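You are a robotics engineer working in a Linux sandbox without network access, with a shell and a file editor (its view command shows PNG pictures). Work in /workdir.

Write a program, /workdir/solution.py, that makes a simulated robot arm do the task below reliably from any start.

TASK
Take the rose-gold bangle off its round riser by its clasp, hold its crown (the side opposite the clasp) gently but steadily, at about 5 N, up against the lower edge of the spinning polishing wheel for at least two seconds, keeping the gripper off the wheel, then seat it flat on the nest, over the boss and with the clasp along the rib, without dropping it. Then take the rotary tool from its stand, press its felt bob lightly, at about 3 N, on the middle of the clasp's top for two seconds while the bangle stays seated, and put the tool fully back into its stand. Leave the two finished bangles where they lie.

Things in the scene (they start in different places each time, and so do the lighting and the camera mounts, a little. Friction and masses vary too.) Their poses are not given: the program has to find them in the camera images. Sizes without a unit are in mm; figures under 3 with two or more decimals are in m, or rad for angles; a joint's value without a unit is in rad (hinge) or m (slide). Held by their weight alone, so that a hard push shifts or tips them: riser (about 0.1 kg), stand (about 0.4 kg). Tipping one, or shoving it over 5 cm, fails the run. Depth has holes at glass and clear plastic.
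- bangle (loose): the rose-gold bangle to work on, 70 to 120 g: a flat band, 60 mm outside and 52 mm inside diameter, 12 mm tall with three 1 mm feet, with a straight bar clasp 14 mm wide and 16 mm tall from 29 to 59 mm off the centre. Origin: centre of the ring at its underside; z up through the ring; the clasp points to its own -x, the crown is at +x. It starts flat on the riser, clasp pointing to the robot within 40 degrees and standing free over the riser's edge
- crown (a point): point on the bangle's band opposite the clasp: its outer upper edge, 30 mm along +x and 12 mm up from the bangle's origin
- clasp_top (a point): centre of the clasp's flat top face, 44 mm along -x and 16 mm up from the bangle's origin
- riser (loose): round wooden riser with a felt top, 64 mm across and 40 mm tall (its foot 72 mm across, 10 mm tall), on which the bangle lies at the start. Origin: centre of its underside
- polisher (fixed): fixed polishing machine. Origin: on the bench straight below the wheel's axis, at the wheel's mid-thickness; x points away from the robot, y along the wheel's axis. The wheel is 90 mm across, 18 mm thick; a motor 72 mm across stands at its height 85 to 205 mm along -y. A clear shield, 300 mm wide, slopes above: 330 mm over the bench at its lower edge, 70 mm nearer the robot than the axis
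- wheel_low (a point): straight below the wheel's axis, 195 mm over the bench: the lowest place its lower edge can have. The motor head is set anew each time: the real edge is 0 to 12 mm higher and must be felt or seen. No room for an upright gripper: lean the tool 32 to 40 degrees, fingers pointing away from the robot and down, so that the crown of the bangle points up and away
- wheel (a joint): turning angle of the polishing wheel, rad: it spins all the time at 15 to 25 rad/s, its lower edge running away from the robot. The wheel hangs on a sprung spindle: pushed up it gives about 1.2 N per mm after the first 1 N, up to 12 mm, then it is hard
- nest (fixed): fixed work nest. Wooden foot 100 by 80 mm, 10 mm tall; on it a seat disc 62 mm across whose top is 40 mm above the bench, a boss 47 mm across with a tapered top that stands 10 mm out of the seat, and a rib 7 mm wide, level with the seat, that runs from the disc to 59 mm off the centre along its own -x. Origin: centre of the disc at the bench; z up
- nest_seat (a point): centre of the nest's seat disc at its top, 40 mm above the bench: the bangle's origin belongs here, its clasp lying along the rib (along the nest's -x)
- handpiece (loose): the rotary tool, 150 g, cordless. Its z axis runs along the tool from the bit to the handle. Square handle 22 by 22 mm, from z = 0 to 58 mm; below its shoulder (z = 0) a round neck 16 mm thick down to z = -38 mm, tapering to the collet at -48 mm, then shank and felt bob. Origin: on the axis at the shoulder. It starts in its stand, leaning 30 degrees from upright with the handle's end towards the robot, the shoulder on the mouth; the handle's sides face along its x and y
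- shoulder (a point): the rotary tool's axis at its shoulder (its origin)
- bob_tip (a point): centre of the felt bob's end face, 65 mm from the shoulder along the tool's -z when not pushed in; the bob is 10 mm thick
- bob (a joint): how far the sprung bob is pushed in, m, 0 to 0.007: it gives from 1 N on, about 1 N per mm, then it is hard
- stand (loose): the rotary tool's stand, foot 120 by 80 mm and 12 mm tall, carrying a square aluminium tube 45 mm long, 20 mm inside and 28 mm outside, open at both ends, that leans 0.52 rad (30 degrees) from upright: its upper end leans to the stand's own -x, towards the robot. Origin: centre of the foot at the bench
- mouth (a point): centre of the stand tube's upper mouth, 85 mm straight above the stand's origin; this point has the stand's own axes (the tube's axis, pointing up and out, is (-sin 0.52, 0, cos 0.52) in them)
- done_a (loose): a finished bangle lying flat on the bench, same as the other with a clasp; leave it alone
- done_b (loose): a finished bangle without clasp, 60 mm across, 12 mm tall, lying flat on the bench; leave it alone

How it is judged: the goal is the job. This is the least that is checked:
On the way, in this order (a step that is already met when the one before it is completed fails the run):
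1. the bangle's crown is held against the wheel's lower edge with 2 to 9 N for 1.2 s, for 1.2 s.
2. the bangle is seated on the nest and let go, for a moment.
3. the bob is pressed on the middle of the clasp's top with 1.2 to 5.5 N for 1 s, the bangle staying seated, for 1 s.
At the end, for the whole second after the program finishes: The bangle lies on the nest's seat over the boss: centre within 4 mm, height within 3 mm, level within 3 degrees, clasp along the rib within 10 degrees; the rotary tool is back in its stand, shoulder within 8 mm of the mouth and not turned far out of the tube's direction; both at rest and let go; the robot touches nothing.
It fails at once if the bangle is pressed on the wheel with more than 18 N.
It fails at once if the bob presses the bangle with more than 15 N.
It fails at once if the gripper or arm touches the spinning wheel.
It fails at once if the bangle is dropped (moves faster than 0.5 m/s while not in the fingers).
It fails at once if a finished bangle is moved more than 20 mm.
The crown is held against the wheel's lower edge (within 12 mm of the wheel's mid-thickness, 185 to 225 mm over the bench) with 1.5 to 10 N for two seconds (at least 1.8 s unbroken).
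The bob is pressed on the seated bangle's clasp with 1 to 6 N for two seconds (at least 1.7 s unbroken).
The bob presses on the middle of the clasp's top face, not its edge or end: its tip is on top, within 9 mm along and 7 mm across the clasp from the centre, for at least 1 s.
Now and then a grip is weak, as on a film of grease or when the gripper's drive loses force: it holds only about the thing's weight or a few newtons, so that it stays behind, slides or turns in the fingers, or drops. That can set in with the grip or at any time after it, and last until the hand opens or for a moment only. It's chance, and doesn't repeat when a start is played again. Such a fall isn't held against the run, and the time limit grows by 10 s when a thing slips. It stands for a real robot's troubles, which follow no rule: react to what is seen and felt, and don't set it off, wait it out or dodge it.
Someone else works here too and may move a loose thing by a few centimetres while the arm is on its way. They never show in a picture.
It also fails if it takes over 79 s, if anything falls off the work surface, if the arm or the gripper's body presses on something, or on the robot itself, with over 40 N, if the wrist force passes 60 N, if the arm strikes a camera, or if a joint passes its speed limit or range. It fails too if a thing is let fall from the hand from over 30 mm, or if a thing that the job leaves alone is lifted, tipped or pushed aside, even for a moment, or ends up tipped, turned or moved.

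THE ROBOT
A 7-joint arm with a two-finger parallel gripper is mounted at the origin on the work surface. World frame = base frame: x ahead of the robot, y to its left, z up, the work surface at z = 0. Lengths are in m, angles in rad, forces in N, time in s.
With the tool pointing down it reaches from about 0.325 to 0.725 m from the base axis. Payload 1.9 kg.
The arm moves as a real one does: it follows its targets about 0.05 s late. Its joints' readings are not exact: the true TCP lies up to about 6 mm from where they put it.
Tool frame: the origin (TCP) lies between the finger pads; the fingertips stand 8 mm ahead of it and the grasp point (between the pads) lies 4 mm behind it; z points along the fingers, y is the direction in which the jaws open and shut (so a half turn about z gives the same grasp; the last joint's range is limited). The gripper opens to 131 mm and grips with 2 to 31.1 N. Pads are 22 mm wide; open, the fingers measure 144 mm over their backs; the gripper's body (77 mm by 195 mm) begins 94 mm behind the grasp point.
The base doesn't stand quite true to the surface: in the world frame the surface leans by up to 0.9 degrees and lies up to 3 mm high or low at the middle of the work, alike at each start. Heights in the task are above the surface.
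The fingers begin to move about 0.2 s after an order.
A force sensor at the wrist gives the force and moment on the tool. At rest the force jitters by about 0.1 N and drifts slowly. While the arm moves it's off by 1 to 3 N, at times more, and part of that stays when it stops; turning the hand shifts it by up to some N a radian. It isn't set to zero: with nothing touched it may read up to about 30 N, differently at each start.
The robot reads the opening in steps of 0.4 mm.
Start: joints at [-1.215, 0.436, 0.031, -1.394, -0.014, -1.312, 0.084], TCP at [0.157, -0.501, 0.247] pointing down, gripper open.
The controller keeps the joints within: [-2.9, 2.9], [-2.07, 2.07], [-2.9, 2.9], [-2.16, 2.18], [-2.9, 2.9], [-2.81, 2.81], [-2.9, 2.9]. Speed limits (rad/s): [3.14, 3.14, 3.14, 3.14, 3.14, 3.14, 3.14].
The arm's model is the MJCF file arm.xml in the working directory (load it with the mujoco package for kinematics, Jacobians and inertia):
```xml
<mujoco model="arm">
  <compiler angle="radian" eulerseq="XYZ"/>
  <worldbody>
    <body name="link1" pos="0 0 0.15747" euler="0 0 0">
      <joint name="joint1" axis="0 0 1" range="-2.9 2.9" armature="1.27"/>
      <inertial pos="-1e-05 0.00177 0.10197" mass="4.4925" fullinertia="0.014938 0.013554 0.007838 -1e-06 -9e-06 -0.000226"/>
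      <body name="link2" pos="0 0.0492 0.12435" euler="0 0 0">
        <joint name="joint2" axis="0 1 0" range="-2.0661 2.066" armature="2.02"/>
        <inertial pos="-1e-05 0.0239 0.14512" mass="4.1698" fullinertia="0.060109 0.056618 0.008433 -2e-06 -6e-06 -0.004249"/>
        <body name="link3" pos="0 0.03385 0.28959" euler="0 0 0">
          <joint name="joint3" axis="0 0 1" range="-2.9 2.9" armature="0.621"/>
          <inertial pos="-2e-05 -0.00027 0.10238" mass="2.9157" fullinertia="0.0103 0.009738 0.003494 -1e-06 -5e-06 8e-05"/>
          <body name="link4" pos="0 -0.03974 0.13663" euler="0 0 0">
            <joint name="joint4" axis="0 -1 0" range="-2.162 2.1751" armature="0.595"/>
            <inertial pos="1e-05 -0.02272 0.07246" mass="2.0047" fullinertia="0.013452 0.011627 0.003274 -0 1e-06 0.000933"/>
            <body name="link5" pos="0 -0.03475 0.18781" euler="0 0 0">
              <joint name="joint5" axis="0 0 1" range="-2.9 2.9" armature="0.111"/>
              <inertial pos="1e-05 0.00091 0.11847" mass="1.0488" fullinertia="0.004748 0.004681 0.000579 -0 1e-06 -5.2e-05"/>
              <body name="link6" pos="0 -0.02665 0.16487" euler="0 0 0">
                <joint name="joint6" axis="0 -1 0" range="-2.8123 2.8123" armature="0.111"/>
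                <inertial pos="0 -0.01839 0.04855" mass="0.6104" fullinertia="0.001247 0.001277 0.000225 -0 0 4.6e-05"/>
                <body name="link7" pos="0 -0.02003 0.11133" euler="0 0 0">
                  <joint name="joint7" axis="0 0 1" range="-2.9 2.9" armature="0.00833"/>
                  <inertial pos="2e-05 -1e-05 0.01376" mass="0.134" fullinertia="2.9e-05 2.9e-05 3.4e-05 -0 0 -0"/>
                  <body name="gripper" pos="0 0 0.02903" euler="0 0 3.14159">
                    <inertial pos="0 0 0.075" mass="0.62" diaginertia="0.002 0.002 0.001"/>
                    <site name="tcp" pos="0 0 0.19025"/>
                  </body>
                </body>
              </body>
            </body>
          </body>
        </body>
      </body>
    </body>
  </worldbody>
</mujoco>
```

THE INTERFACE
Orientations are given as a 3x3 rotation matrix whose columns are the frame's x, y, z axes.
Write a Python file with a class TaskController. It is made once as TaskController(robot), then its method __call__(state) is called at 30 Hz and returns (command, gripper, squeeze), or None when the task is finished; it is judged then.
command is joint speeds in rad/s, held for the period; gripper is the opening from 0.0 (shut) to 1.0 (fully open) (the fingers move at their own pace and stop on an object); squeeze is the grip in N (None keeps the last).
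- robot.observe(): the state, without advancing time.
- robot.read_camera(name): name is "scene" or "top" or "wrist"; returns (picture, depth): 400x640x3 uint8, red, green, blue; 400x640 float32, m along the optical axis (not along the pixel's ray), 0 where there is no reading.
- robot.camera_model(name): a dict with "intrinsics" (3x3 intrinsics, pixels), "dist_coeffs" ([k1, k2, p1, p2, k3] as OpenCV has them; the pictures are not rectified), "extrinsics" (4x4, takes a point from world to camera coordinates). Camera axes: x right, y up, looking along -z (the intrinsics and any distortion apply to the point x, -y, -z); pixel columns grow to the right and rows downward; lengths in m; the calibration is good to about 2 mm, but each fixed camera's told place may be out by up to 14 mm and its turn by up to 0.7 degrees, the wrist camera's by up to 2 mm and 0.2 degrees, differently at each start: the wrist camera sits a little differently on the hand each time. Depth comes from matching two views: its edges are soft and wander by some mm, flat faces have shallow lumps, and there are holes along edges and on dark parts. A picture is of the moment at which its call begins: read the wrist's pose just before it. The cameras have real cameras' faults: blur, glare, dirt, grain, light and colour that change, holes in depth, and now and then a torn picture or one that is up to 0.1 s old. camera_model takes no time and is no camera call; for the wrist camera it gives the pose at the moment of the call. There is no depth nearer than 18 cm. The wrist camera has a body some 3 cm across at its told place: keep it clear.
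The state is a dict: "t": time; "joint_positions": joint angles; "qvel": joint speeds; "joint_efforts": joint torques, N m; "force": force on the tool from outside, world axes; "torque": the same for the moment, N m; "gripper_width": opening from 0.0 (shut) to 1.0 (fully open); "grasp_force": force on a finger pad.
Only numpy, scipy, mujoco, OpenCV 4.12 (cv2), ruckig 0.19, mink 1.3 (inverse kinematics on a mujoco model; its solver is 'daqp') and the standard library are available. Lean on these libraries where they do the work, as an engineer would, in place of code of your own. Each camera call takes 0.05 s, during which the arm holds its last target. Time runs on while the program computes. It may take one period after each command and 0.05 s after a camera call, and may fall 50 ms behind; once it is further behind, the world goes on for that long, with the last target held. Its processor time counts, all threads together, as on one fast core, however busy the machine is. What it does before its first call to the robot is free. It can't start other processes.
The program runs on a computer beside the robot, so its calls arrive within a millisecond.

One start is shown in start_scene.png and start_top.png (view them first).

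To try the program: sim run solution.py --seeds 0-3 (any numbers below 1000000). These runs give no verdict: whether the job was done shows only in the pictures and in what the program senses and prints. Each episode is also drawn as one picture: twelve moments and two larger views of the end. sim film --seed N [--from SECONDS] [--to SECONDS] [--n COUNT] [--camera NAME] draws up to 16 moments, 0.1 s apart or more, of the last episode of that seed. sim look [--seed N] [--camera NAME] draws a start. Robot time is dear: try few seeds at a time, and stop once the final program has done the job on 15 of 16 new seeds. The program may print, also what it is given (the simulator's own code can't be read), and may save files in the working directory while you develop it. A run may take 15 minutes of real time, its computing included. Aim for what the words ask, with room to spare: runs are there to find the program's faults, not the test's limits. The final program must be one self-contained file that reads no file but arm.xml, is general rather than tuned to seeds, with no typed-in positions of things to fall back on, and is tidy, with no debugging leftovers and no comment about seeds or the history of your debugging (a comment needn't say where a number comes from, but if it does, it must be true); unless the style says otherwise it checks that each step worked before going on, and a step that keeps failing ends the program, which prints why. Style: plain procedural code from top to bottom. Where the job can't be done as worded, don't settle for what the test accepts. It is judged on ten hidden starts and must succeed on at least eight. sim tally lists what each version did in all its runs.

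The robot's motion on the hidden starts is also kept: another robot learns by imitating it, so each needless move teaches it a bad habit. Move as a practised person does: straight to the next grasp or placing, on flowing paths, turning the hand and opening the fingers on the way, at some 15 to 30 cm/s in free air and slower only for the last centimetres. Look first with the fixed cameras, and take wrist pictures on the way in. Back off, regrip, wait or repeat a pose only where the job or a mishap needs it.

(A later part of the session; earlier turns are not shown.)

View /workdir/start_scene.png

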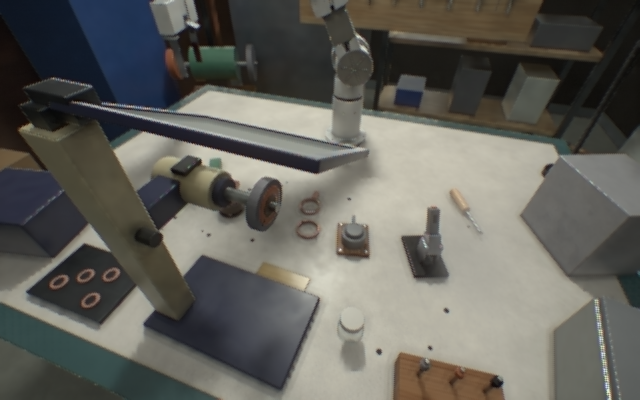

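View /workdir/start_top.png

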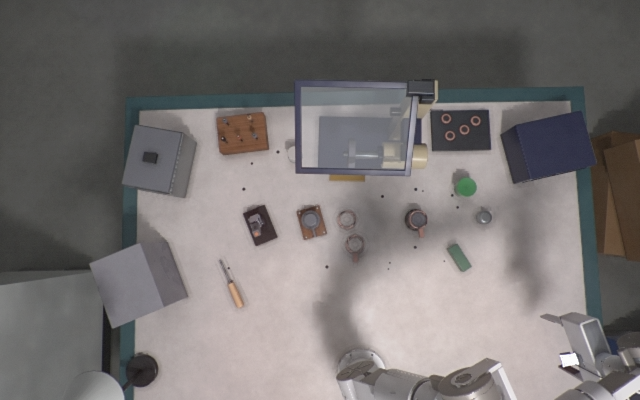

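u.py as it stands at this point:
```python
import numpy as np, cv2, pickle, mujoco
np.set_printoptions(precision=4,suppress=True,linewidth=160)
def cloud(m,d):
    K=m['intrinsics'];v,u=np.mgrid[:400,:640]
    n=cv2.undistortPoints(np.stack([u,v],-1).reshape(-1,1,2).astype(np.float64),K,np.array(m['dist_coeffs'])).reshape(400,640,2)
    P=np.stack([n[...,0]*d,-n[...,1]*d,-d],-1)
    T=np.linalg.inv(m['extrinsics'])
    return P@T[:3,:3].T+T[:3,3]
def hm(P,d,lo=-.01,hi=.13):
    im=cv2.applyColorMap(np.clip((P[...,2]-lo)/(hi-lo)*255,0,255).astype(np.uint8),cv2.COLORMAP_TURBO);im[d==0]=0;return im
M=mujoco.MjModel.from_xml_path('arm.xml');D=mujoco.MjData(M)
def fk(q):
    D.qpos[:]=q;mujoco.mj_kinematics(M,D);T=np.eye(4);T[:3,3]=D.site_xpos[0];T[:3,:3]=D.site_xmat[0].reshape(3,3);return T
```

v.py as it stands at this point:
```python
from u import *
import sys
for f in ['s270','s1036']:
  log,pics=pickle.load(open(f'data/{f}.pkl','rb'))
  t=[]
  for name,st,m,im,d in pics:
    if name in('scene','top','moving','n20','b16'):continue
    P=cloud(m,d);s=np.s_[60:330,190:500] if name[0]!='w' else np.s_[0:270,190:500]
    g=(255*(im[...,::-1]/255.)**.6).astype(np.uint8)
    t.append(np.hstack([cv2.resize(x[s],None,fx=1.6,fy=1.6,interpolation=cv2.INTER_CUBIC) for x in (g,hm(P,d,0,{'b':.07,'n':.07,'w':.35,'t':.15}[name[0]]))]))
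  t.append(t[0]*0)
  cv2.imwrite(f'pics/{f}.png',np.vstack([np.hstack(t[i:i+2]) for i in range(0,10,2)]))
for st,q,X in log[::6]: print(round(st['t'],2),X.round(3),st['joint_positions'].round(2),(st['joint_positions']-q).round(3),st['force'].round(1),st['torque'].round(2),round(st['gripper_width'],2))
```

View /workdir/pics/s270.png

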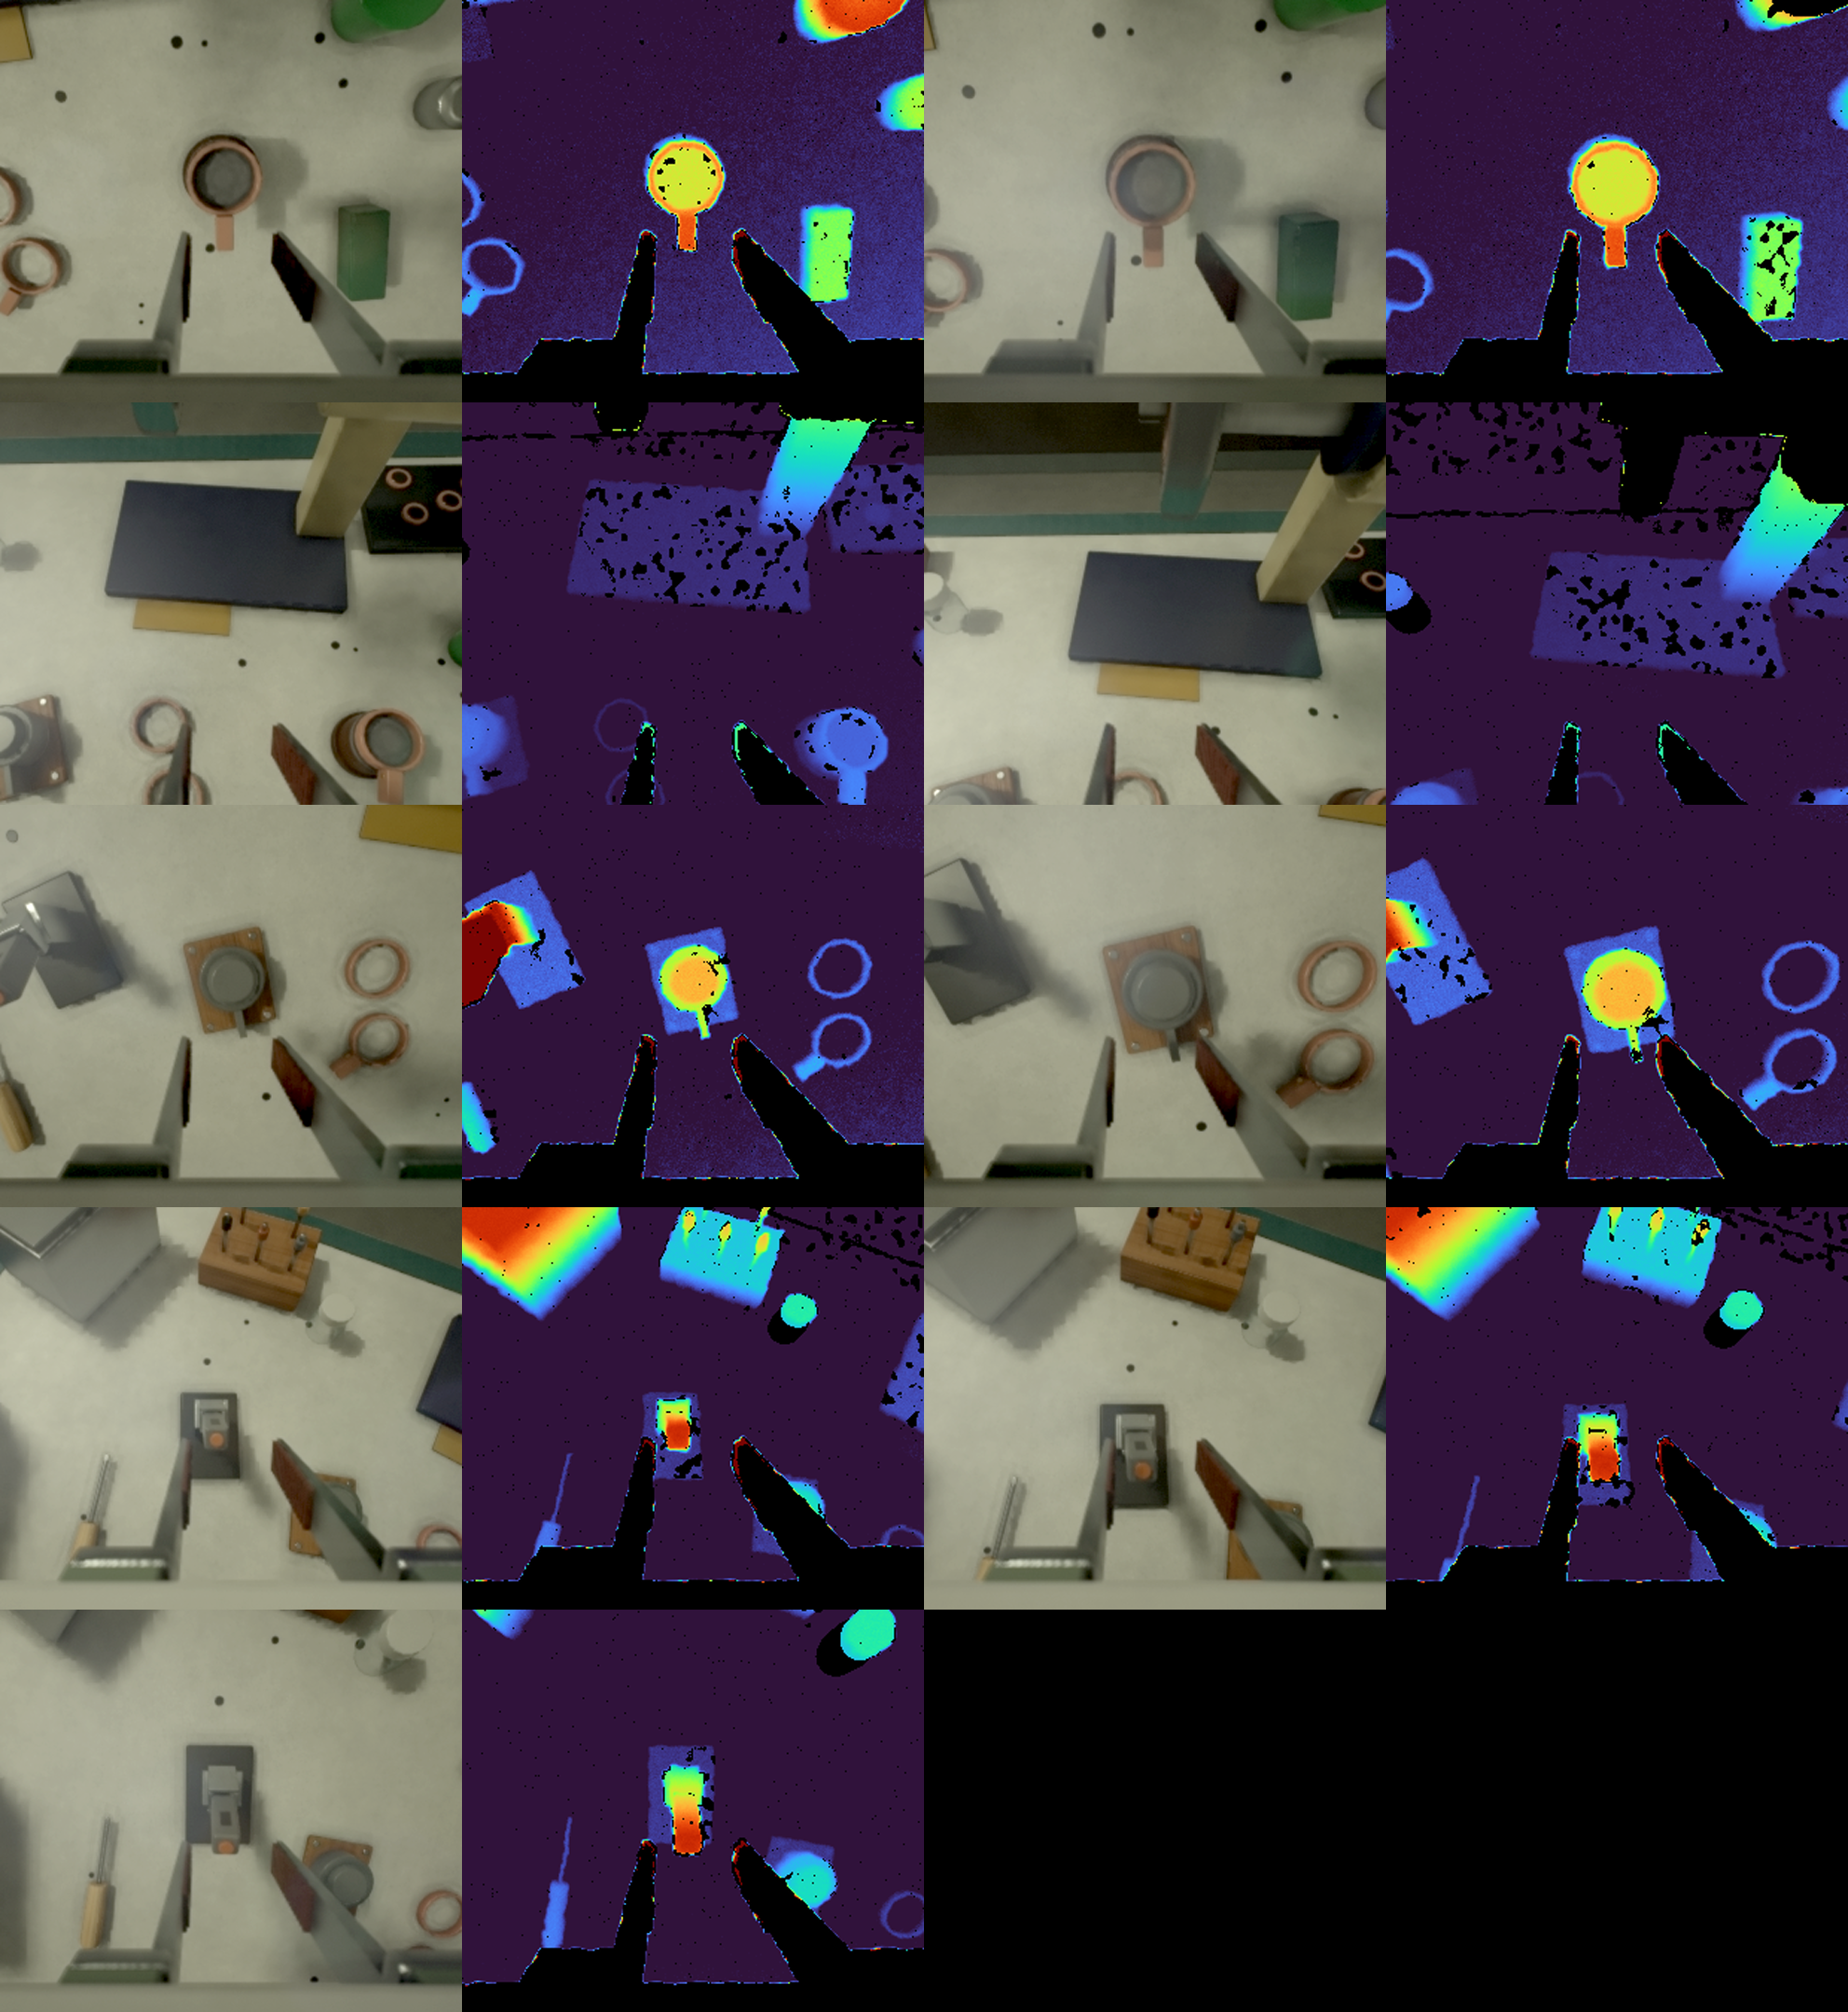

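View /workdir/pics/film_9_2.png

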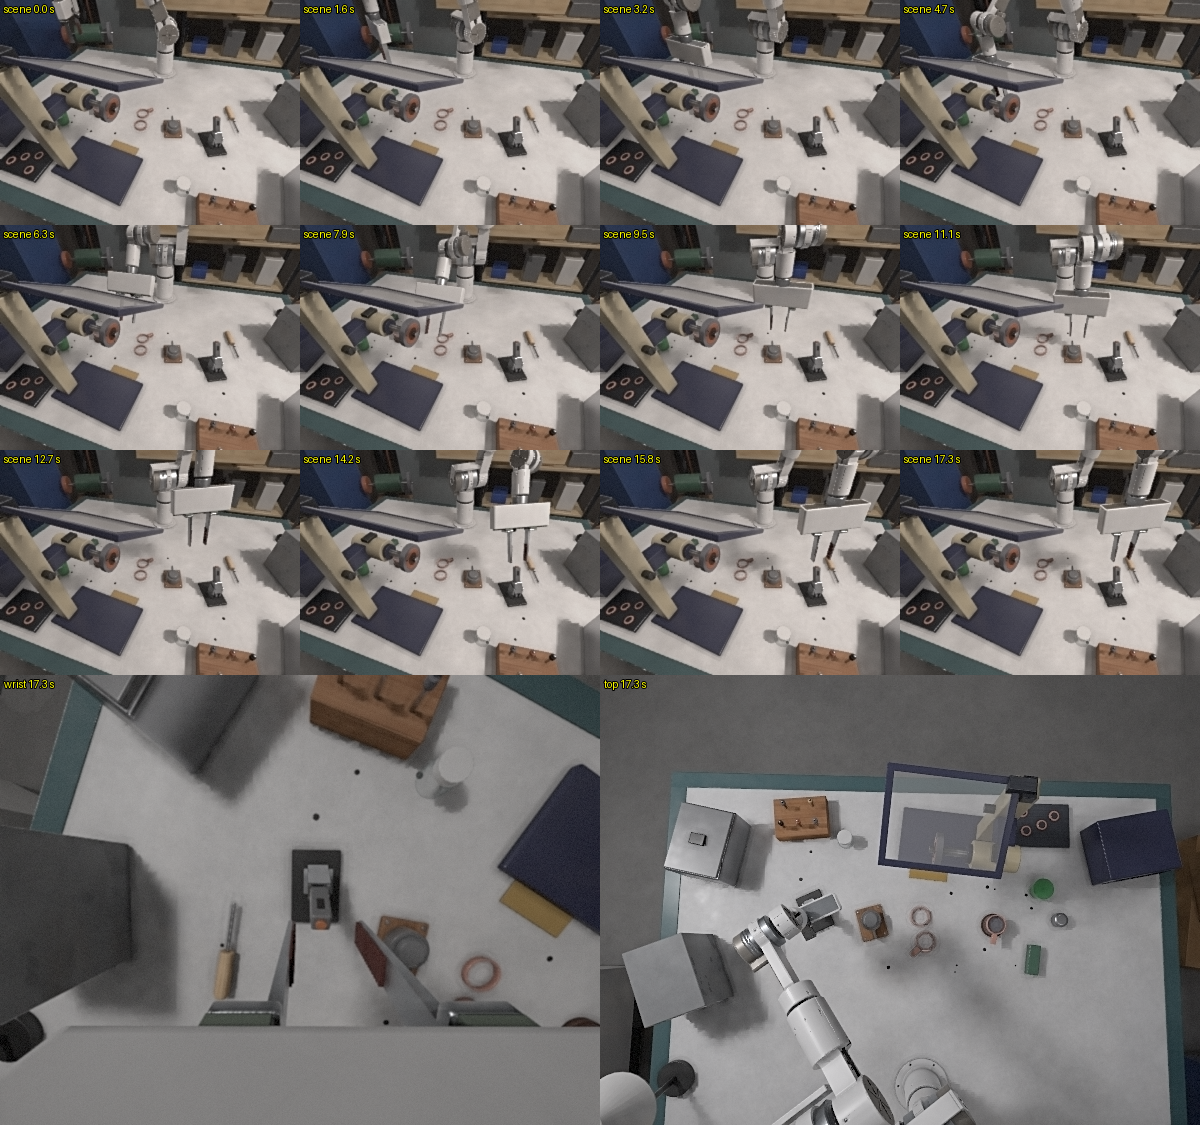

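```bash
cd /workdir; cat > v.py <<'E'
from u import *
rows=[]
for f in ['s270','s1036','s3612']:
  log,pics=pickle.load(open(f'data/{f}.pkl','rb'))
  t=[]
  for name,st,m,im,d in pics:
    if name not in('b8','n8','t16','tu'):continue
    P=cloud(m,d);c={'b8':(200,338),'n8':(185,340),'t16':(220,335),'tu':(195,335)}[name]
    s=np.s_[c[0]-60:c[0]+60,c[1]-50:c[1]+50]
    g=(255*(im[...,::-1]/255.)**.6).astype(np.uint8)
    a=cv2.resize(g[s],None,fx=4.5,fy=4.5,interpolation=cv2.INTER_CUBIC)
    b=cv2.resize(hm(P,d,0,{'b':.07,'n':.07,'t':.15}[name[0]])[s],None,fx=4.5,fy=4.5,interpolation=cv2.INTER_NEAREST)
    t.append(np.vstack([a,b]))
  rows.append(np.hstack(t))
cv2.imwrite('pics/a.png',np.vstack(rows[:2]))
# side views of stand
log,pics=pickle.load(open('data/s270.pkl','rb'))
o=[]
for name,st,m,im,d in pics:
  if name in('n20','tu','t21','scene','n8'):
    P=cloud(m,d);p=P[d>0]-[.5297,.336,0];c=im[d>0][:,::-1];y=.4
    p=p@np.array([[np.cos(y),-np.sin(y),0],[np.sin(y),np.cos(y),0],[0,0,1]])
    k=(abs(p[:,0])<.09)&(abs(p[:,1])<.06)&(p[:,2]<.16)&(p[:,2]>-.015);p=p[k]
    A=np.zeros((180*2,180*2,3),np.uint8);B=np.zeros((240,360,3),np.uint8);C=A.copy()
    A[((.16-p[:,2])*2000).astype(int),((p[:,0]+.09)*2000).astype(int)]=255
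    C[((.16-p[:,2])*2000).astype(int),((p[:,1]+.09)*2000).astype(int)]=255
    B[((.06-p[:,1])*2000).astype(int),((p[:,0]+.09)*2000).astype(int)]=hm(P,d,0,.15)[d>0][k]
    o.append(np.vstack([A,B,C]))
cv2.imwrite('pics/b.png',np.hstack(o))
E
python v.py
```

View /workdir/pics/a.png

View /workdir/pics/b.png

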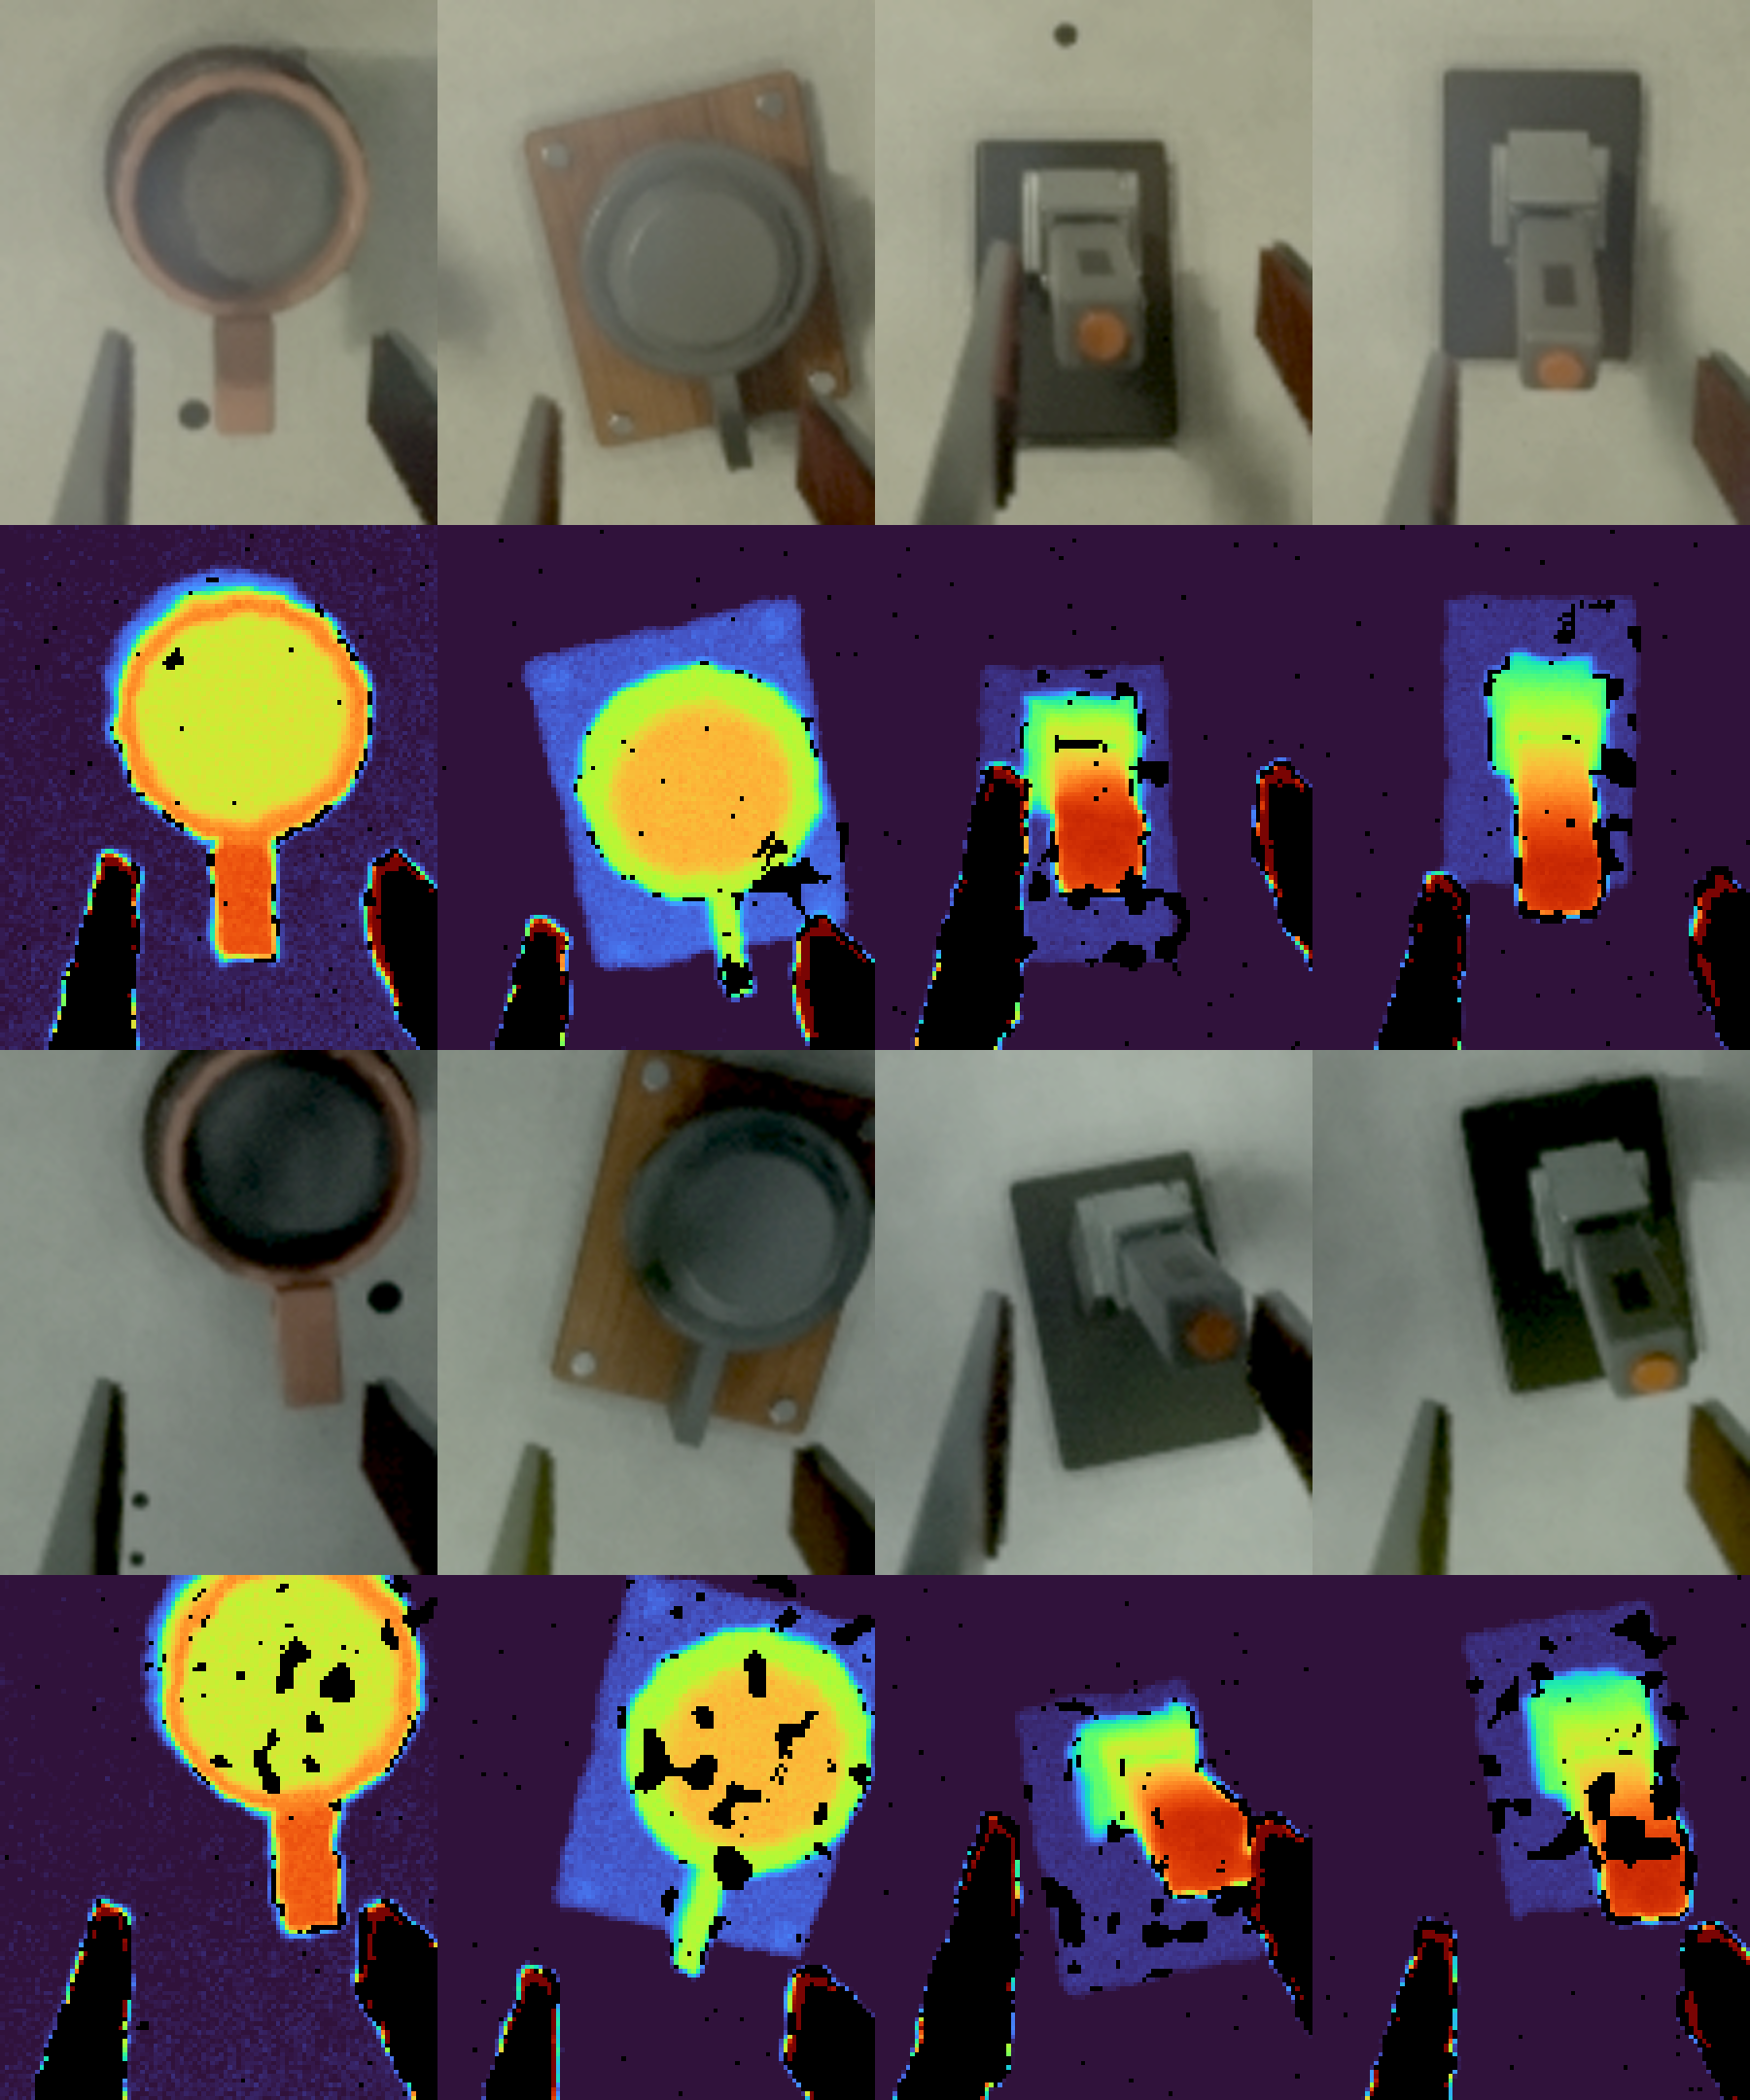

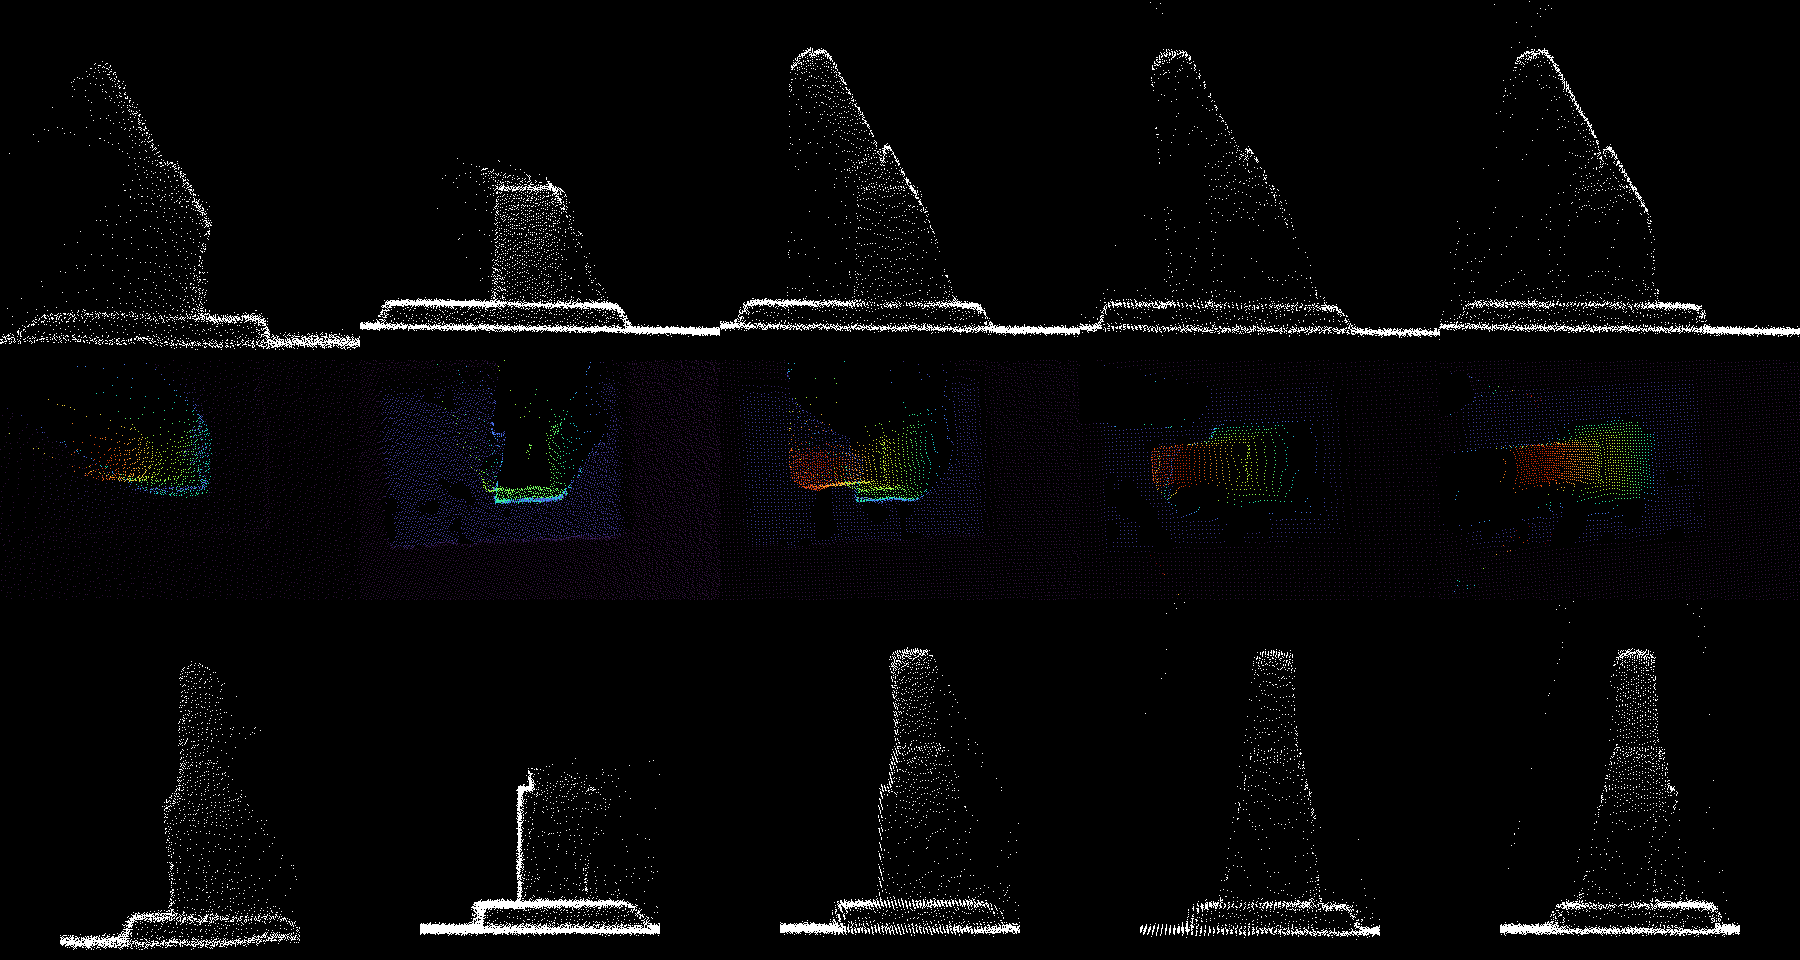

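```bash
cd /workdir; python -c "
import mujoco,numpy,scipy;print(mujoco.__version__,numpy.__version__,scipy.__version__);print(mujoco.mj_multiRay.__doc__)"
cat > v.py <<'E'
from u import *
o=[]
for f in ['s270','s1036','s3612']:
  log,pics=pickle.load(open(f'data/{f}.pkl','rb'))
  r=[]
  for name,st,m,im,d in pics:
   if name in('scene','w1'):
    P=cloud(m,d);p=P[d>0];col=hm(P,d,-.01,.04)[d>0]
    k=(p[:,0]>.5)&(p[:,0]<.9)&(abs(p[:,1]+.08)<.22)&(p[:,2]>-.02)&(p[:,2]<.3)
    A=np.zeros((400,440,3),np.uint8);p=p[k];col=col[k];i=np.argsort(p[:,2]);p=p[i];col=col[i]
    A[((.9-p[:,0])*1000).astype(int),((.14-p[:,1])*1000).astype(int)]=col
    A=cv2.dilate(A,np.ones((2,2)))
    r.append(A)
    if name=='scene':
      B=np.zeros((400,440,3),np.uint8);B[((.35-p[:,2])*1000).astype(int),((.14-p[:,1])*1000).astype(int)]=255;r.append(B)
      B=np.zeros((400,440,3),np.uint8);B[((.35-p[:,2])*1000).astype(int),((p[:,0]-.5)*1000).astype(int)]=255;r.append(B)
  o.append(np.hstack(r))
cv2.imwrite('pics/a.png',np.vstack(o))
E
python v.py
```

View /workdir/pics/a.png

```text
3.10.0 2.3.5 1.16.1
mj_multiRay(m: mujoco._structs.MjModel, d: mujoco._structs.MjData, pnt: typing.Annotated[numpy.typing.NDArray[numpy.float64], "[3, 1]"], vec: typing.Annotated[numpy.typing.NDArray[numpy.float64], "[m, 1]"], geomgroup: typing.Annotated[numpy.typing.NDArray[numpy.uint8], "[6, 1]"] | None, flg_static: bool, bodyexclude: typing.SupportsInt | typing.SupportsIndex, geomid: typing.Annotated[numpy.typing.NDArray[numpy.int32], "[m, 1]", "flags.writeable"], dist: typing.Annotated[numpy.typing.NDArray[numpy.float64], "[m, 1]", "flags.writeable"], normal: typing.Annotated[numpy.typing.NDArray[numpy.float64], "[m, 1]", "flags.writeable"] | None, nray: typing.SupportsInt | typing.SupportsIndex, cutoff: typing.SupportsFloat | typing.SupportsIndex) -> None

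Intersect multiple rays emanating from a single point, compute normals if given. Similar semantics to mj_ray, but vec, normal and dist are arrays. Geoms further than cutoff are ignored.
```

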